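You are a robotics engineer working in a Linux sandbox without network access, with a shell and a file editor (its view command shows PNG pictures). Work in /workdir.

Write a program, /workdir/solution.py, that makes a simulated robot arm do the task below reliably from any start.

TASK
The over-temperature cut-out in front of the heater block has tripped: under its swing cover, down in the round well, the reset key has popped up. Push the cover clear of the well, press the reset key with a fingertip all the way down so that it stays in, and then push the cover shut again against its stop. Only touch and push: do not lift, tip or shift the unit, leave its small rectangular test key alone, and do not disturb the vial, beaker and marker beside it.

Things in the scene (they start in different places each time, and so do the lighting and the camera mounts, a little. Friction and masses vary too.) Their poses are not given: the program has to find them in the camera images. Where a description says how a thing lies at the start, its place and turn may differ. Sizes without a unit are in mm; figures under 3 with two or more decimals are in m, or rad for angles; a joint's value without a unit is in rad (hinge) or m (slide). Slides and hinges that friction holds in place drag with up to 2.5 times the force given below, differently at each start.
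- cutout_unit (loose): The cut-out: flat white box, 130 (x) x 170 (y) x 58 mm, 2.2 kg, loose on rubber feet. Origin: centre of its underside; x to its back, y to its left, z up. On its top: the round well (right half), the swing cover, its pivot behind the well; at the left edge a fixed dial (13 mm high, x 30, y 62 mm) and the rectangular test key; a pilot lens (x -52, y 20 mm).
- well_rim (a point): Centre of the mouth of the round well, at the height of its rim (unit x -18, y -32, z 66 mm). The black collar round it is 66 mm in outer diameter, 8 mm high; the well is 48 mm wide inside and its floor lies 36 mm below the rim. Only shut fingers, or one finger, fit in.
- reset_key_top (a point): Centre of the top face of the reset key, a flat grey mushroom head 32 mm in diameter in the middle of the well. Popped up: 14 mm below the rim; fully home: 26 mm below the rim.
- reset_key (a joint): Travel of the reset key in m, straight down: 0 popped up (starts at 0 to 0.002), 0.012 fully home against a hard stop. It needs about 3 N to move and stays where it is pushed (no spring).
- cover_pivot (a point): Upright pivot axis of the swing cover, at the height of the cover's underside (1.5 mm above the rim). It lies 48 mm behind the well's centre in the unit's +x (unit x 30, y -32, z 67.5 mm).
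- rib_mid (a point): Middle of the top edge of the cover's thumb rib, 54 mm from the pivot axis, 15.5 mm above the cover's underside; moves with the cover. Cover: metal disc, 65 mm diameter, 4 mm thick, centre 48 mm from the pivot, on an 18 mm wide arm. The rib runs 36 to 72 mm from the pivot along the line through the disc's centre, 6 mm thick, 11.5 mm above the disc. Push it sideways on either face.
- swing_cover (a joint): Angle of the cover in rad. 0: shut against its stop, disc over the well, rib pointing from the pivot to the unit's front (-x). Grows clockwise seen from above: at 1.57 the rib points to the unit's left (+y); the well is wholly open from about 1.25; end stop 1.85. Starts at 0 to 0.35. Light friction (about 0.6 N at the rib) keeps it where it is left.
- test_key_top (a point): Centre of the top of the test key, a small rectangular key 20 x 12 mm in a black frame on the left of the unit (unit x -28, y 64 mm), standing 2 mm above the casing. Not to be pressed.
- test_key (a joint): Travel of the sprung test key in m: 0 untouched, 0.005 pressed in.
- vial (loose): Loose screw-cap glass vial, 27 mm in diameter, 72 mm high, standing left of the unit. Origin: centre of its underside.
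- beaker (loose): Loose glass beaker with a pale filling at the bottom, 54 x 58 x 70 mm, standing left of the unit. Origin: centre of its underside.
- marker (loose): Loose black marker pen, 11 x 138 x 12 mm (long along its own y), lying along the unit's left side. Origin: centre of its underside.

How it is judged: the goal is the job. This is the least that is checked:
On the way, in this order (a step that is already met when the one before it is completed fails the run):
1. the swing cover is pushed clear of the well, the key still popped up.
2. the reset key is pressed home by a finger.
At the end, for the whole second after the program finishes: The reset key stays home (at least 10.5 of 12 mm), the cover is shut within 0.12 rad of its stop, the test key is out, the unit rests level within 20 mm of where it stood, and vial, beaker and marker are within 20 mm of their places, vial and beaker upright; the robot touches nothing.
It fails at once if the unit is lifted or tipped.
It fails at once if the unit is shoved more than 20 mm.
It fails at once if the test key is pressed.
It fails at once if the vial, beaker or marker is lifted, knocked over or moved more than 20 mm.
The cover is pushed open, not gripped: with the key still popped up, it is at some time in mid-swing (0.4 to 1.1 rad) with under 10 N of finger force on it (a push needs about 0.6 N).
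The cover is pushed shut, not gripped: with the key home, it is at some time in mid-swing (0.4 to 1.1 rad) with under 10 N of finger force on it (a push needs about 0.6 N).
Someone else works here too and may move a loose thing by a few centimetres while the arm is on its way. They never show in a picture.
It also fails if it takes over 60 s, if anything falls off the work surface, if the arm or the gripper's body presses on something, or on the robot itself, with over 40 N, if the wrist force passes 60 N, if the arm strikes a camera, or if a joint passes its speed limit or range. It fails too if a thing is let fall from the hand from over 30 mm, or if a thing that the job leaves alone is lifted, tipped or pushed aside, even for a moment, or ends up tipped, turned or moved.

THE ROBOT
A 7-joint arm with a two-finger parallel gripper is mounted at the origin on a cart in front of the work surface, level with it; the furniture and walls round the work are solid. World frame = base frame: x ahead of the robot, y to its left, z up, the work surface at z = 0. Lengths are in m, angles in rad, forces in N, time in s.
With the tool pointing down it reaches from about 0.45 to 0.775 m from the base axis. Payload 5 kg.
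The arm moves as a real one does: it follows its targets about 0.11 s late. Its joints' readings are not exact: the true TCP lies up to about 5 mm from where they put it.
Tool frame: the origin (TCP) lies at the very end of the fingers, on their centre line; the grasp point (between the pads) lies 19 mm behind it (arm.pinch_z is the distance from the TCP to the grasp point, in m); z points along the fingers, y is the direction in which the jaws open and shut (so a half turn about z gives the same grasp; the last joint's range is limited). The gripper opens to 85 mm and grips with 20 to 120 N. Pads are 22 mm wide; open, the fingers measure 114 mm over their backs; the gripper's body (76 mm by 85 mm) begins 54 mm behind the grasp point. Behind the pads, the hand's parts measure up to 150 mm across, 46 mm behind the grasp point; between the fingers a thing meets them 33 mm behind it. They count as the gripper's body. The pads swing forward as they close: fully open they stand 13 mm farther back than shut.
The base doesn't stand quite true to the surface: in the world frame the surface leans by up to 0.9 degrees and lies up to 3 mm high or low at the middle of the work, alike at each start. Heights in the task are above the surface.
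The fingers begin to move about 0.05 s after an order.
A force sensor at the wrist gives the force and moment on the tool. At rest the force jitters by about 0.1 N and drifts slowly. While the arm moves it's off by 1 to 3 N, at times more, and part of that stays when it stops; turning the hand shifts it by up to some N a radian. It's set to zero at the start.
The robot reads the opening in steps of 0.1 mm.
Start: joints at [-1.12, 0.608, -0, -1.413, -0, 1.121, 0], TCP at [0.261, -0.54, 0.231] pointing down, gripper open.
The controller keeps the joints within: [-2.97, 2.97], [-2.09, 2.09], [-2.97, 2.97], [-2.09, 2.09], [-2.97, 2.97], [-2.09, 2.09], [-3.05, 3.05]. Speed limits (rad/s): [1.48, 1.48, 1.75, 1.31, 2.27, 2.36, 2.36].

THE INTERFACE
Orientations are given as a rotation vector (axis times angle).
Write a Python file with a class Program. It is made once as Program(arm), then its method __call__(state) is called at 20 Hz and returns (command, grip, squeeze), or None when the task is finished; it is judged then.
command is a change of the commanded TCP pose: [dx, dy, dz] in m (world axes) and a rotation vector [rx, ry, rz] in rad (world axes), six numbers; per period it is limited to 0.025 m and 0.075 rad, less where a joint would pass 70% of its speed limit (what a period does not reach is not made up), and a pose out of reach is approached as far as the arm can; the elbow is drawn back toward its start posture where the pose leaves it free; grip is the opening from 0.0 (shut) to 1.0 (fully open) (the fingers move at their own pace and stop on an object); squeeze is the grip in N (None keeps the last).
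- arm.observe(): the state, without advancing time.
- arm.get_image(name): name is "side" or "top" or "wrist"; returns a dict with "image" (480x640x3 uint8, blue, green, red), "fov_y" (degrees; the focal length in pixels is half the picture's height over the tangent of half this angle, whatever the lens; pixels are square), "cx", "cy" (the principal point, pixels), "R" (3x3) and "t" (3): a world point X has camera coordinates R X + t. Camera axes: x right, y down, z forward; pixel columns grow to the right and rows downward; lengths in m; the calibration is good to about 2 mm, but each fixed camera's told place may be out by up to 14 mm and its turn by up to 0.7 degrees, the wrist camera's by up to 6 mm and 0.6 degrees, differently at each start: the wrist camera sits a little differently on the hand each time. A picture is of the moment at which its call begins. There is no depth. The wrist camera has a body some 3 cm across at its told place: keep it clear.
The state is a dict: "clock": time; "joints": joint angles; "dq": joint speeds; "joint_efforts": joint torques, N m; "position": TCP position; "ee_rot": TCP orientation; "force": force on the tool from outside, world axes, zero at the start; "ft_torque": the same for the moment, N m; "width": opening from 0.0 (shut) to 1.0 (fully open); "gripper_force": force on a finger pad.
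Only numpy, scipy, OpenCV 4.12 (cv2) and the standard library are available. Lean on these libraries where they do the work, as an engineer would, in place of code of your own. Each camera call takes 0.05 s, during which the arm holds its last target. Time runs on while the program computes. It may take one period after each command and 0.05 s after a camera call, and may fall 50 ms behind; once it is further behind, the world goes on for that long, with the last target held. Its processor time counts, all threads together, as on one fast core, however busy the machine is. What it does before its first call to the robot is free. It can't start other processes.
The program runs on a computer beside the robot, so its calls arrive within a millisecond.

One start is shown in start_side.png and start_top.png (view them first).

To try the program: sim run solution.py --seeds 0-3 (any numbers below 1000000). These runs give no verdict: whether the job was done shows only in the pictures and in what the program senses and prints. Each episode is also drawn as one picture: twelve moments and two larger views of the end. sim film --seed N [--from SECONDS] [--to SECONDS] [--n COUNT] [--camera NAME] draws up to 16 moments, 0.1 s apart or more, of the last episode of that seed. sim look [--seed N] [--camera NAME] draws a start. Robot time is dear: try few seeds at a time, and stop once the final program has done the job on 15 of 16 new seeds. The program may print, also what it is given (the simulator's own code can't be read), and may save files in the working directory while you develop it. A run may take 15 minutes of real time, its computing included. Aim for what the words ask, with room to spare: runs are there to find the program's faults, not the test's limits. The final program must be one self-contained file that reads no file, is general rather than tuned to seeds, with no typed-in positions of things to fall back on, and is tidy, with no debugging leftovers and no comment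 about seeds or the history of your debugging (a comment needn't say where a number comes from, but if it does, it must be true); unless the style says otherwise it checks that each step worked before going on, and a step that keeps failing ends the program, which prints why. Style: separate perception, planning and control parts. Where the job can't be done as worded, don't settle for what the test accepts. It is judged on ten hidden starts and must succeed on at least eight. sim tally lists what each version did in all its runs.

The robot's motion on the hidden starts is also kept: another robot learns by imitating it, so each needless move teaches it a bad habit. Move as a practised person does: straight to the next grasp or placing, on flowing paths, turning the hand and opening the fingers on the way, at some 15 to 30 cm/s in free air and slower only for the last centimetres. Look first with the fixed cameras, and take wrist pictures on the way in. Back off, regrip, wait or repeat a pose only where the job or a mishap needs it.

View /workdir/start_side.png

View /workdir/start_top.png

```bash
cd /workdir; ls -la; sim --help; nproc; python3 -c "import sys,numpy,scipy,cv2;print(sys.version,numpy.__version__,scipy.__version__,cv2.__version__)"
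```

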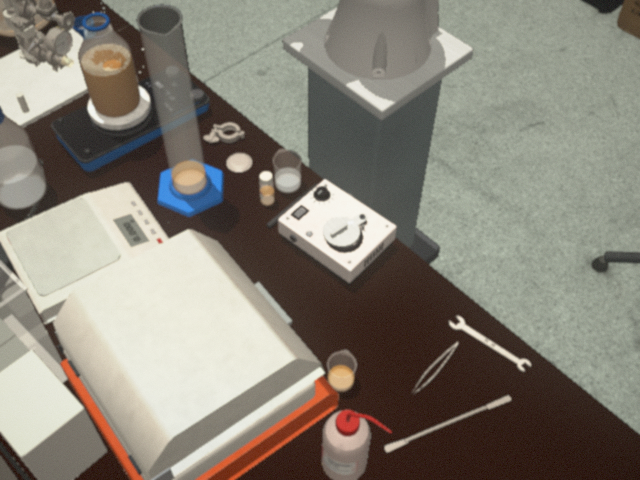

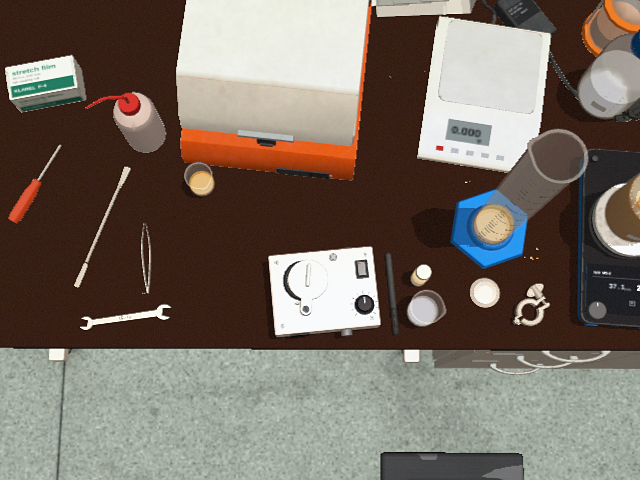

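```text
total 1012
drwxr-xr-x  3 agent agent   4096 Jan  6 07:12 .
drwxr-xr-x 23 root  root    4096 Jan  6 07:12 ..
drwxr-xr-x  2 agent agent   4096 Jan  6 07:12 pics
-rw-r--r--  1 agent agent 508241 Jan  1  1970 start_side.png
-rw-r--r--  1 agent agent 510902 Jan  1  1970 start_top.png
usage: sim [-h] {run,look,film,tally} ...

positional arguments:
  {run,look,film,tally}

options:
  -h, --help            show this help message and exit
4
3.13.15 (main, Aug  5 2026, 12:25:43) [GCC 15.3.0] 2.3.5 1.16.1 4.12.0
```

```bash
cd /workdir; ls pics; for c in run look film tally; do sim $c --help; done
cat > probe.py <<'E'
import numpy as np, cv2, pickle, time
class Program:
    def __init__(s, arm):
        s.arm=arm
        print([a for a in dir(arm) if not a.startswith('_')], arm.pinch_z)
    def __call__(s, st):
        print(st)
        d={n:s.arm.get_image(n) for n in ('top','side','wrist')}
        for n,v in d.items(): print(n,{k:x for k,x in v.items() if k!='image'}, -np.array(v['R']).T@np.array(v['t']))
        pickle.dump((st,d),open('data/p_%d.pkl'%time.time_ns(),'wb'))
        return None
E
mkdir -p data; sim run probe.py --seeds 0-1; ls data pics
```

```text
usage: sim run [-h] [--seeds SEEDS] [--film] program

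positional arguments:
  program

options:
  -h, --help     show this help message and exit
  --seeds SEEDS
  --film
usage: sim look [-h] [--seed SEED] [--camera CAMERA]

options:
  -h, --help       show this help message and exit
  --seed SEED
  --camera CAMERA
usage: sim film [-h] [--seed SEED] [--from START] [--to STOP] [--n N]
                [--camera CAMERA]

options:
  -h, --help       show this help message and exit
  --seed SEED
  --from START
  --to STOP
  --n N
  --camera CAMERA
usage: sim tally [-h] [program]

positional arguments:
  program

options:
  -h, --help  show this help message and exit
seed 0: ran (1.45 s)
  peaks (forces smoothed over 0.04 s; joint_speed as a share of its limit): {'wrist_N': 0.02, 'joint_speed': 0.0}
  printed:
    ['PlanningError', 'get_image', 'observe', 'pinch_z'] 0.0187
    {'clock': 0.0, 'joints': array([-1.12000212e+00,  6.07799123e-01,  3.98619726e-06, -1.41319883e+00,
            1.11074782e-07,  1.12059642e+00,  3.82103909e-06]), 'dq': array([-0.00080001, -0.00056936, -0.00054845, -0.0001295 ,  0.00027218,
            0.00143129,  0.0003151 ]), 'joint_efforts': array([ 3.11159610e-01, -5.78915227e+01, -2.88534578e-01,  2.39801930e+01,
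           -6.26184105e-01,  4.32537757e-03,  6.62568016e-03]), 'position': array([ 0.26140573, -0.54005022,  0.23132204]), 'ee_rot': array([-2.66172568e+00,  1.66877272e+00,  3.04767641e-07]), 'force': array([0., 0., 0.]), 'ft_torque': array([-0.0022648 , -0.00146496, -0.00340662]), 'gripper_force': 0.0, 'width': 1.0000936768149882}
    top {'fov_y': 32.84527001127187, 'cx': 318.76051152418063, 'cy': 255.38023029269934, 'R': array([[-0.01000756, -0.99994325, -0.00365209],
           [-0.97963742,  0.01053662, -0.20049816],
           [ 0.20052527,  0.00157123, -0.97968727]]), 't': array([0.38378277, 0.53639849, 1.28734065])} [0.27117243 0.37608646 1.37013977]
    side {'fov_y': 34.110160256740244, 'cx': 318.38696034604044, 'cy': 241.2198236265908, 'R': array([[-0.70812437,  0.70603775,  0.00840084],
           [ 0.55225409,  0.56122144, -0.61647864],
           [-0.43997192, -0.43190415, -0.78732681]]), 't': array([ 0.11041231, -0.42786285,  1.75451006])} [1.08640982 0.91995072 1.11667695]
    wrist {'fov_y': 64.49963370172175, 'cx': 319.4555480896065, 'cy': 237.93822187627222, 'R': array([[-9.00268992e-01, -4.35333312e-01, -8.06332517e-04],
           [-4.14057259e-01,  8.55695218e-01,  3.10390529e-01],
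           [-1.34433362e-01,  2.79768837e-01, -9.50608789e-01]]), 't': array([0.0091662 , 0.53042478, 0.56642882])} [ 0.3040252  -0.60836073  0.37382077]
seed 1: ran (1.45 s)
  peaks (forces smoothed over 0.04 s; joint_speed as a share of its limit): {'wrist_N': 0.02, 'joint_speed': 0.0}
  printed:
    ['PlanningError', 'get_image', 'observe', 'pinch_z'] 0.0187
    {'clock': 0.0, 'joints': array([-1.11999963e+00,  6.07801407e-01,  5.09386261e-07, -1.41320131e+00,
            8.15337100e-07,  1.12060301e+00, -1.10670060e-06]), 'dq': array([-0.00067555, -0.00025328,  0.00107537,  0.0006068 ,  0.00037901,
            0.00078525,  0.00055893]), 'joint_efforts': array([ 3.12123292e-01, -5.78843520e+01, -2.85087357e-01,  2.39887289e+01,
           -6.19796529e-01,  7.07943192e-03,  6.51340616e-03]), 'position': array([ 0.26140398, -0.54004725,  0.23131978]), 'ee_rot': array([-2.66172510e+00,  1.66876446e+00,  1.65518235e-05]), 'force': array([0., 0., 0.]), 'ft_torque': array([ 0.00336168, -0.00769138,  0.00227557]), 'gripper_force': 0.0, 'width': 1.0000936768149882}
    top {'fov_y': 32.84527001127187, 'cx': 318.76051152418063, 'cy': 255.38023029269934, 'R': array([[-0.01873449, -0.99980619, -0.00605011],
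           [-0.98399501,  0.01951005, -0.17712474],
           [ 0.17720845,  0.00263494, -0.98416981]]), 't': array([0.38150254, 0.49037729, 1.29061867])} [0.26096753 0.36846061 1.35935402]
    side {'fov_y': 34.110160256740244, 'cx': 318.38696034604044, 'cy': 241.2198236265908, 'R': array([[-0.70235552,  0.71181574,  0.00388173],
           [ 0.56007111,  0.55597688, -0.61417429],
           [-0.43933708, -0.42919466, -0.78916087]]), 't': array([ 0.11353453, -0.43167898,  1.7819952 ])} [1.10440909 0.92401069 1.14071404]
    wrist {'fov_y': 64.49963370172175, 'cx': 319.4555480896065, 'cy': 237.93822187627222, 'R': array([[-9.00268992e-01, -4.35333312e-01, -8.06332517e-04],
           [-4.14057259e-01,  8.55695218e-01,  3.10390529e-01],
           [-1.34433362e-01,  2.79768837e-01, -9.50608789e-01]]), 't': array([0.00916654, 0.53042562, 0.56642567])} [ 0.30402544 -0.60836042  0.37381752]
2 run
data:
p_1799219607443588289.pkl
p_1799219607575945651.pkl

pics:
```

```bash
cd /workdir; sed -i '/print/d' probe.py; sim run probe.py --seeds 2-11 | grep -c ran; sim look --seed 3; ls pics
cat > v.py <<'E'
import pickle,glob,cv2,numpy as np
fs=sorted(glob.glob('data/p_*.pkl'))
D=[pickle.load(open(f,'rb')) for f in fs]
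for n in ('top','side'):
    ims=[d[n]['image'] for s,d in D]
    cv2.imwrite(f'm_{n}.png',np.vstack([np.hstack(ims[i:i+3]) for i in range(0,12,3)]))
cv2.imwrite('w.png',D[0][1]['wrist']['image'])
E
python3 v.py
```

View /workdir/m_top.png

View /workdir/m_side.png

View /workdir/w.png

```text
10
picture: /workdir/pics/look_1.png
look_1.png
```

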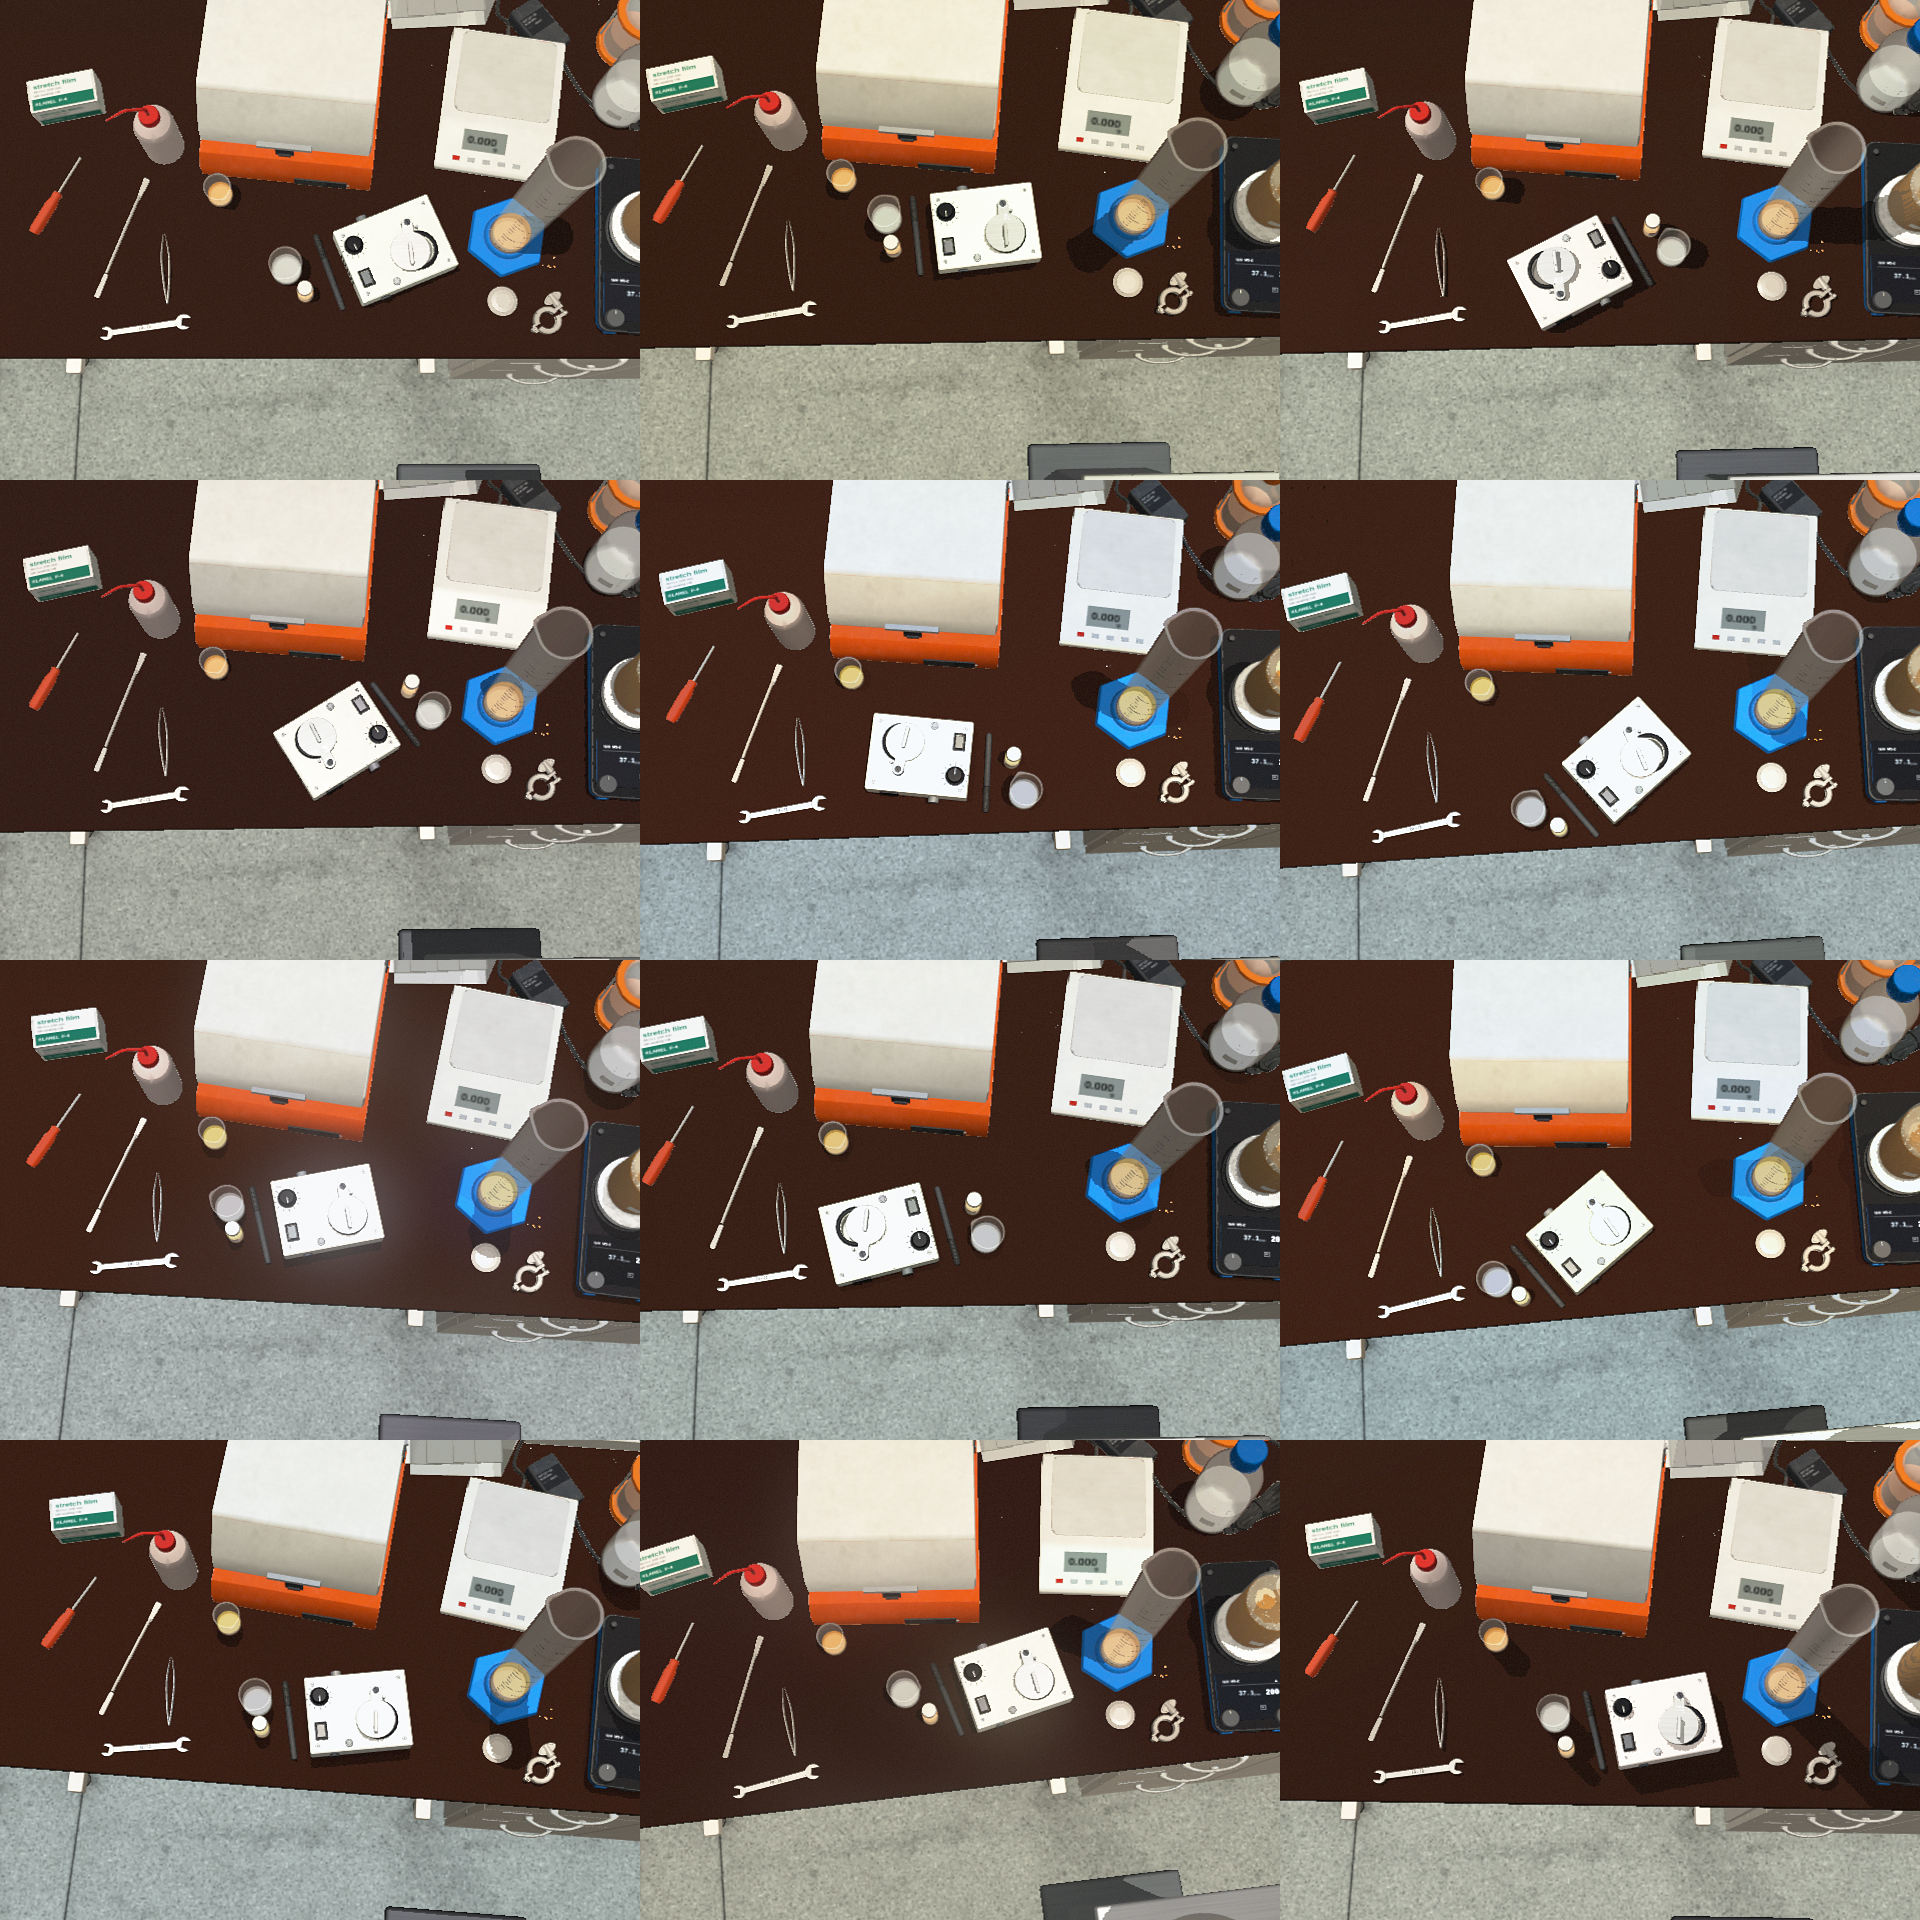

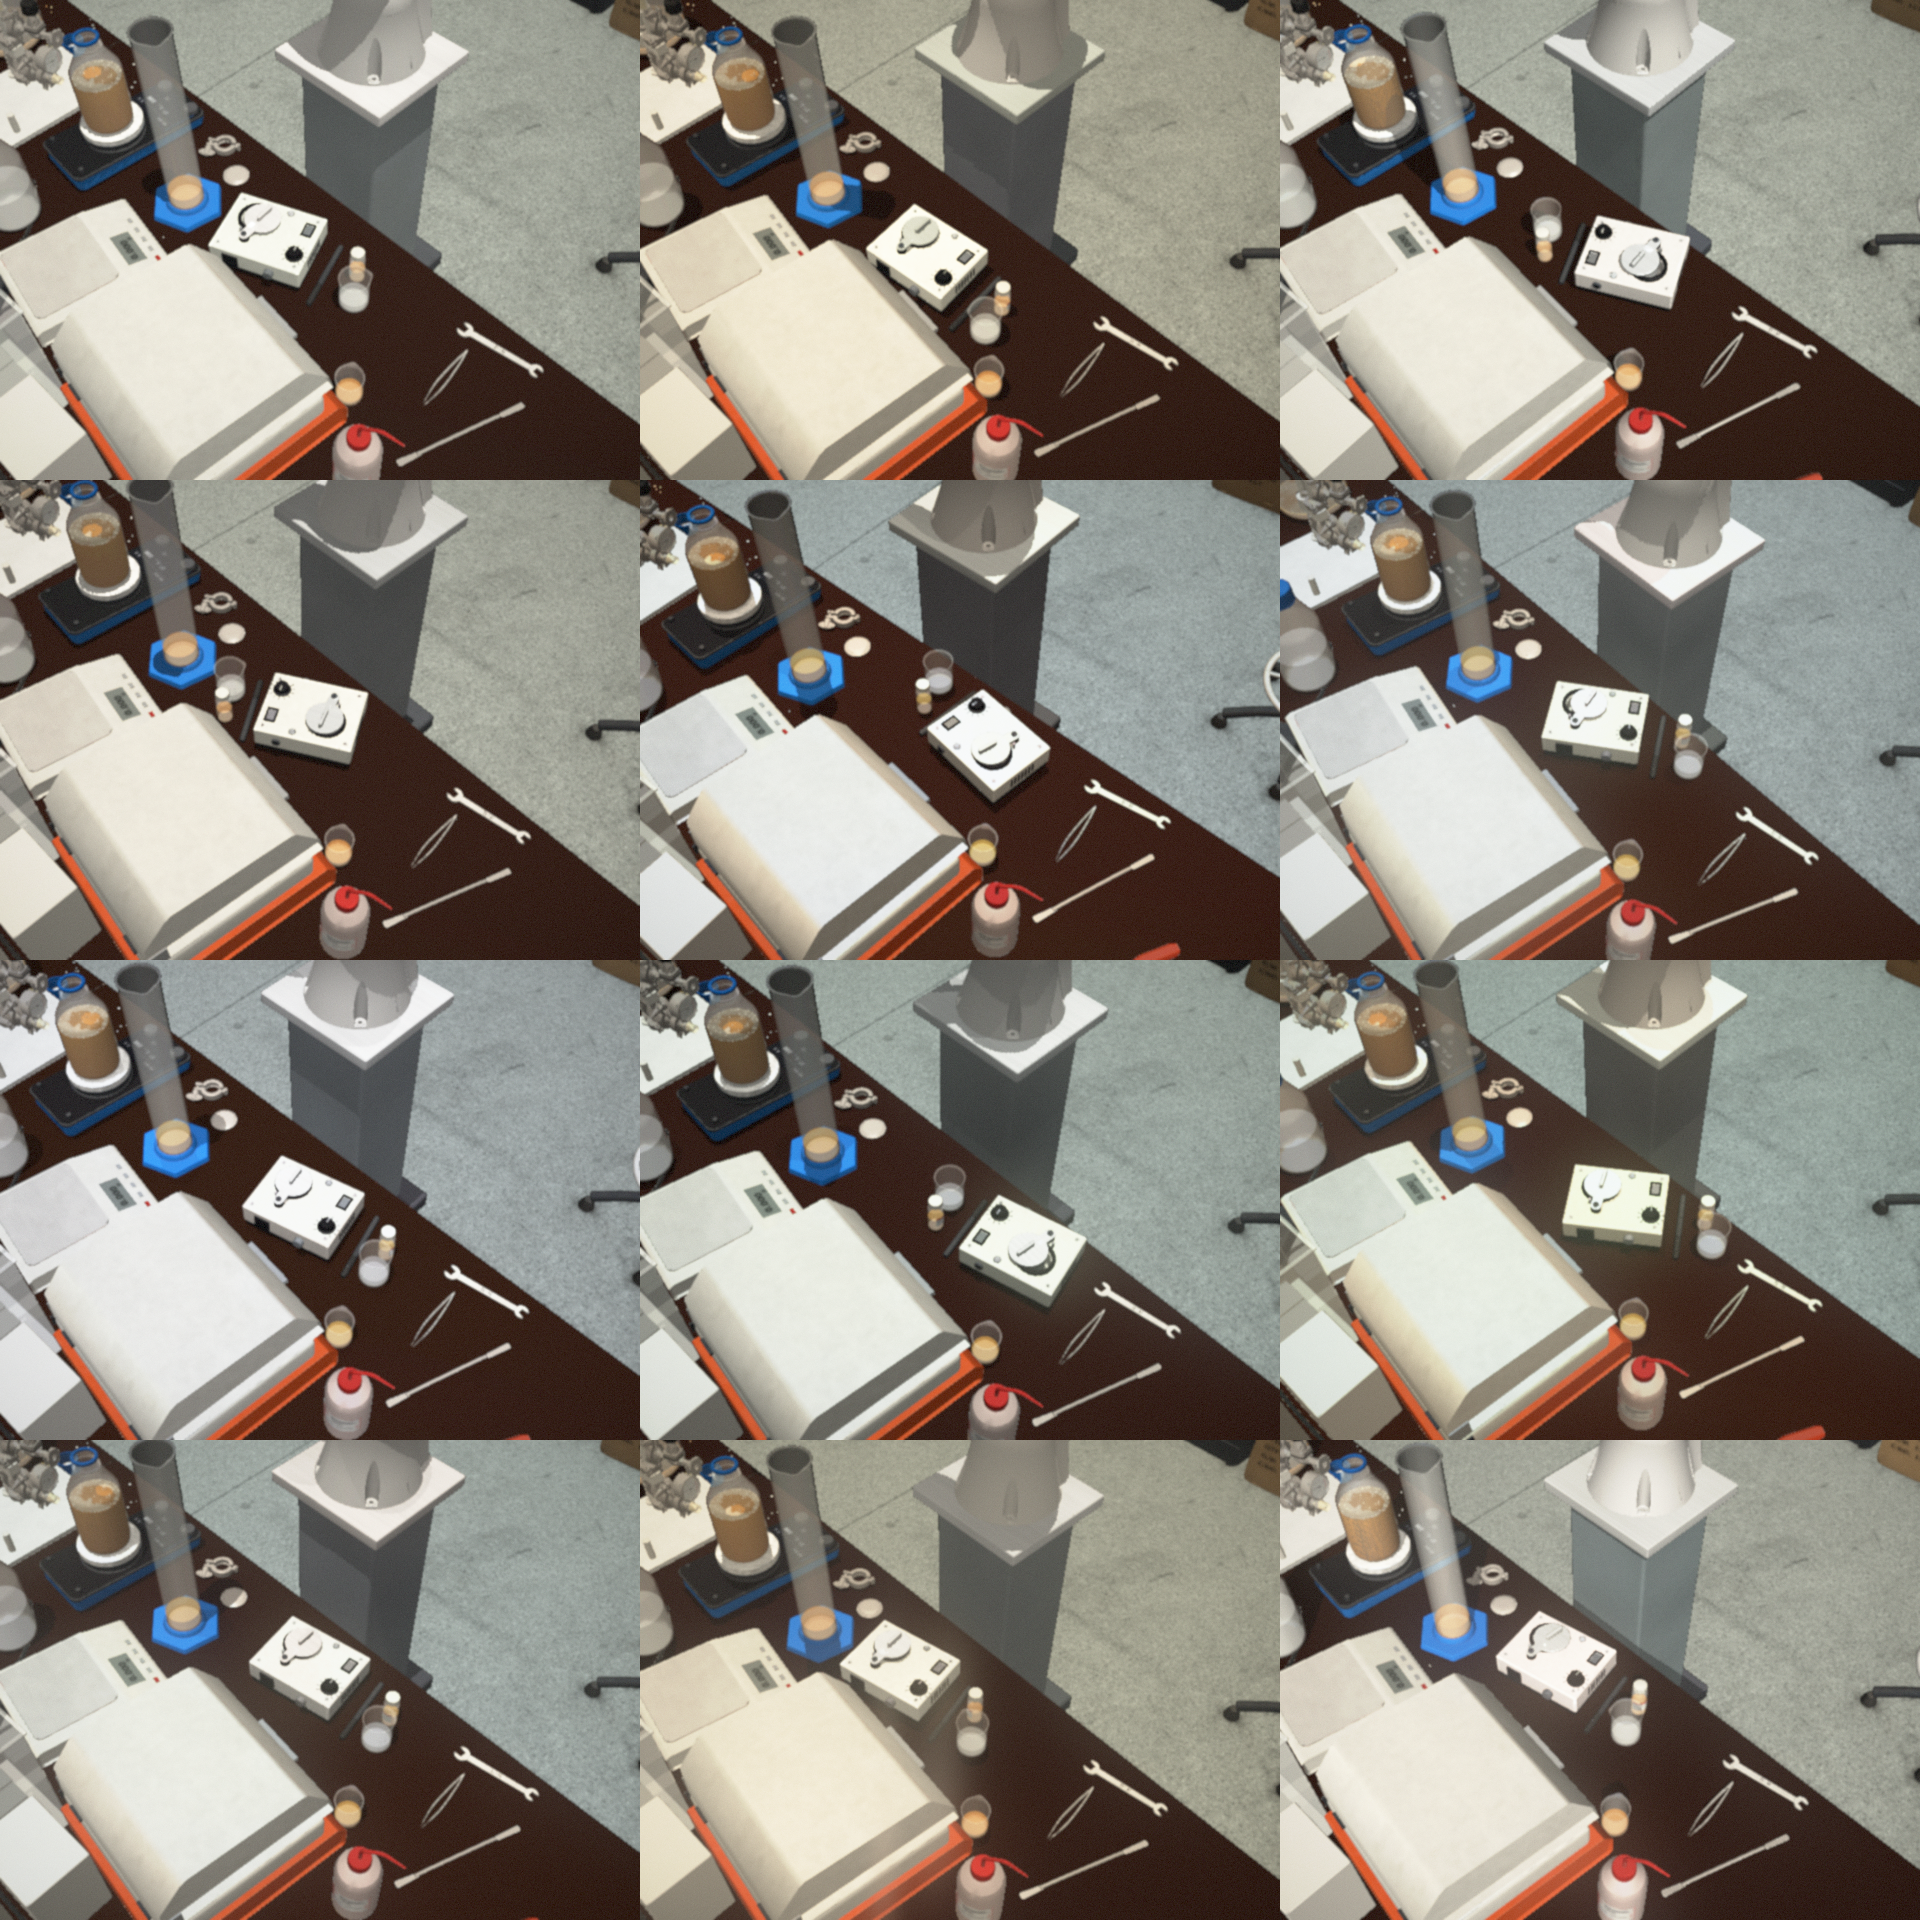

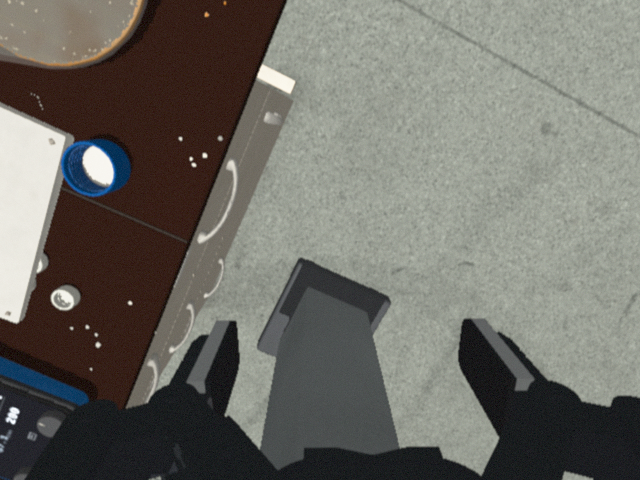

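View /workdir/pics/look_1.png

```bash
cd /workdir; sim look --seed 3 --camera xx; cat > g.py <<'E'
import pickle,glob,cv2,numpy as np
fs=sorted(glob.glob('data/p_*.pkl'))
D=[pickle.load(open(f,'rb')) for f in fs]
def ray(c,u):
    f=240/np.tan(np.radians(c['fov_y'])/2)
    return -c['R'].T@c['t'], c['R'].T@np.array([(u[0]-c['cx'])/f,(u[1]-c['cy'])/f,1])
def tri(d,a,b):
    o1,r1=ray(d['top'],a);o2,r2=ray(d['side'],b)
    s=np.linalg.lstsq(np.c_[r1,-r2],o2-o1,rcond=None)[0]
    return (o1+s[0]*r1).round(3),(o2+s[1]*r2).round(3)
def pl(c,u,z):
    o,r=ray(c,u);return (o+r*(z-o[2])/r[2]).round(3)
if __name__=='__main__':
    d=D[0][1]
    print('cyl top',tri(d,(576,163),(151,31)))
    print('cyl base',tri(d,(507,236),(187,203)))
    print('heater',tri(d,(284,143),(283,320)))
    print('heater corner',tri(d,(377,85),(190,245)))
    print('edge',pl(d['top'],(320,358),0))
    print('bottle',pl(d['side'],(112,125),.05), [pl(d['side'],(82,40),z) for z in (.2,.25,.3)])
    print('thing',[pl(d['side'],(30,10),z) for z in (.1,.2,.3)])
    print('unit',pl(d['top'],(395,250),.058),pl(d['top'],(235,275),.058))
    from scipy.spatial.transform import Rotation as Ro
    for st,d in D[:2]:
        Rt=Ro.from_rotvec(st['ee_rot']).as_matrix();c=d['wrist']
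        print(Rt.round(3),Rt.T@(-c['R'].T@c['t']-st['position']),(c['R']@Rt).round(4))
    cv2.imwrite('z.png',np.vstack([np.hstack([cv2.resize(D[i][1]['top']['image'][y:y+150,x:x+150],None,fx=4,fy=4,interpolation=cv2.INTER_CUBIC) for i,x,y in r]) for r in (((0,320,175),(1,270,150),(2,215,195)),((6,255,175),(8,235,195),(11,310,205)))]))
E
python3 g.py
```

View /workdir/z.png

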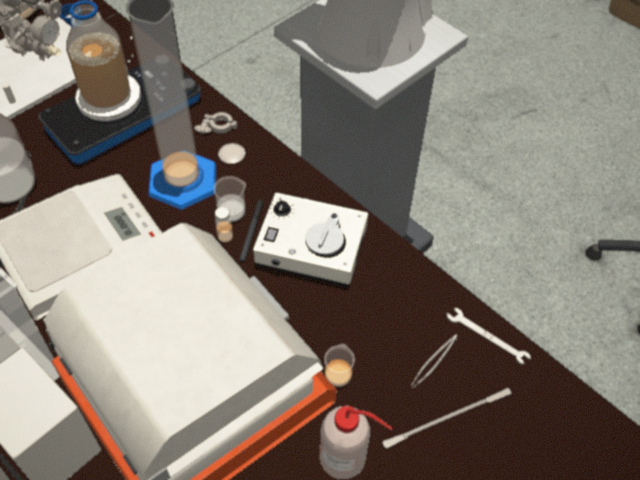

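```text
cyl top (array([0.585, 0.055, 0.396]), array([0.577, 0.065, 0.39 ]))
cyl base (array([0.582, 0.054, 0.001]), array([ 0.572,  0.066, -0.004]))
heater (array([0.701, 0.431, 0.152]), array([0.685, 0.455, 0.147]))
heater corner (array([0.753, 0.29 , 0.254]), array([0.732, 0.319, 0.243]))
edge [0.376 0.378 0.   ]
bottle [ 0.574 -0.152  0.05 ] [array([ 0.552, -0.227,  0.2  ]), array([ 0.581, -0.164,  0.25 ]), array([ 0.61 , -0.102,  0.3  ])]
thing [array([ 0.514, -0.514,  0.1  ]), array([ 0.571, -0.373,  0.2  ]), array([ 0.627, -0.232,  0.3  ])]
unit [0.547 0.253 0.058] [0.508 0.516 0.058]
[[ 0.436 -0.9    0.   ]
 [-0.9   -0.436  0.   ]
 [-0.    -0.    -1.   ]] [ 0.0800546  -0.00860067 -0.14249885] [[-4.000e-04  1.000e+00  8.000e-04]
 [-9.506e-01 -1.000e-04 -3.104e-01]
 [-3.104e-01 -9.000e-04  9.506e-01]]
[[ 0.436 -0.9   -0.   ]
 [-0.9   -0.436  0.   ]
 [-0.    -0.    -1.   ]] [ 0.08005629 -0.00860077 -0.14249878] [[-4.000e-04  1.000e+00  8.000e-04]
 [-9.506e-01 -1.000e-04 -3.104e-01]
 [-3.104e-01 -9.000e-04  9.506e-01]]
refused: cameras: side, top, wrist
```

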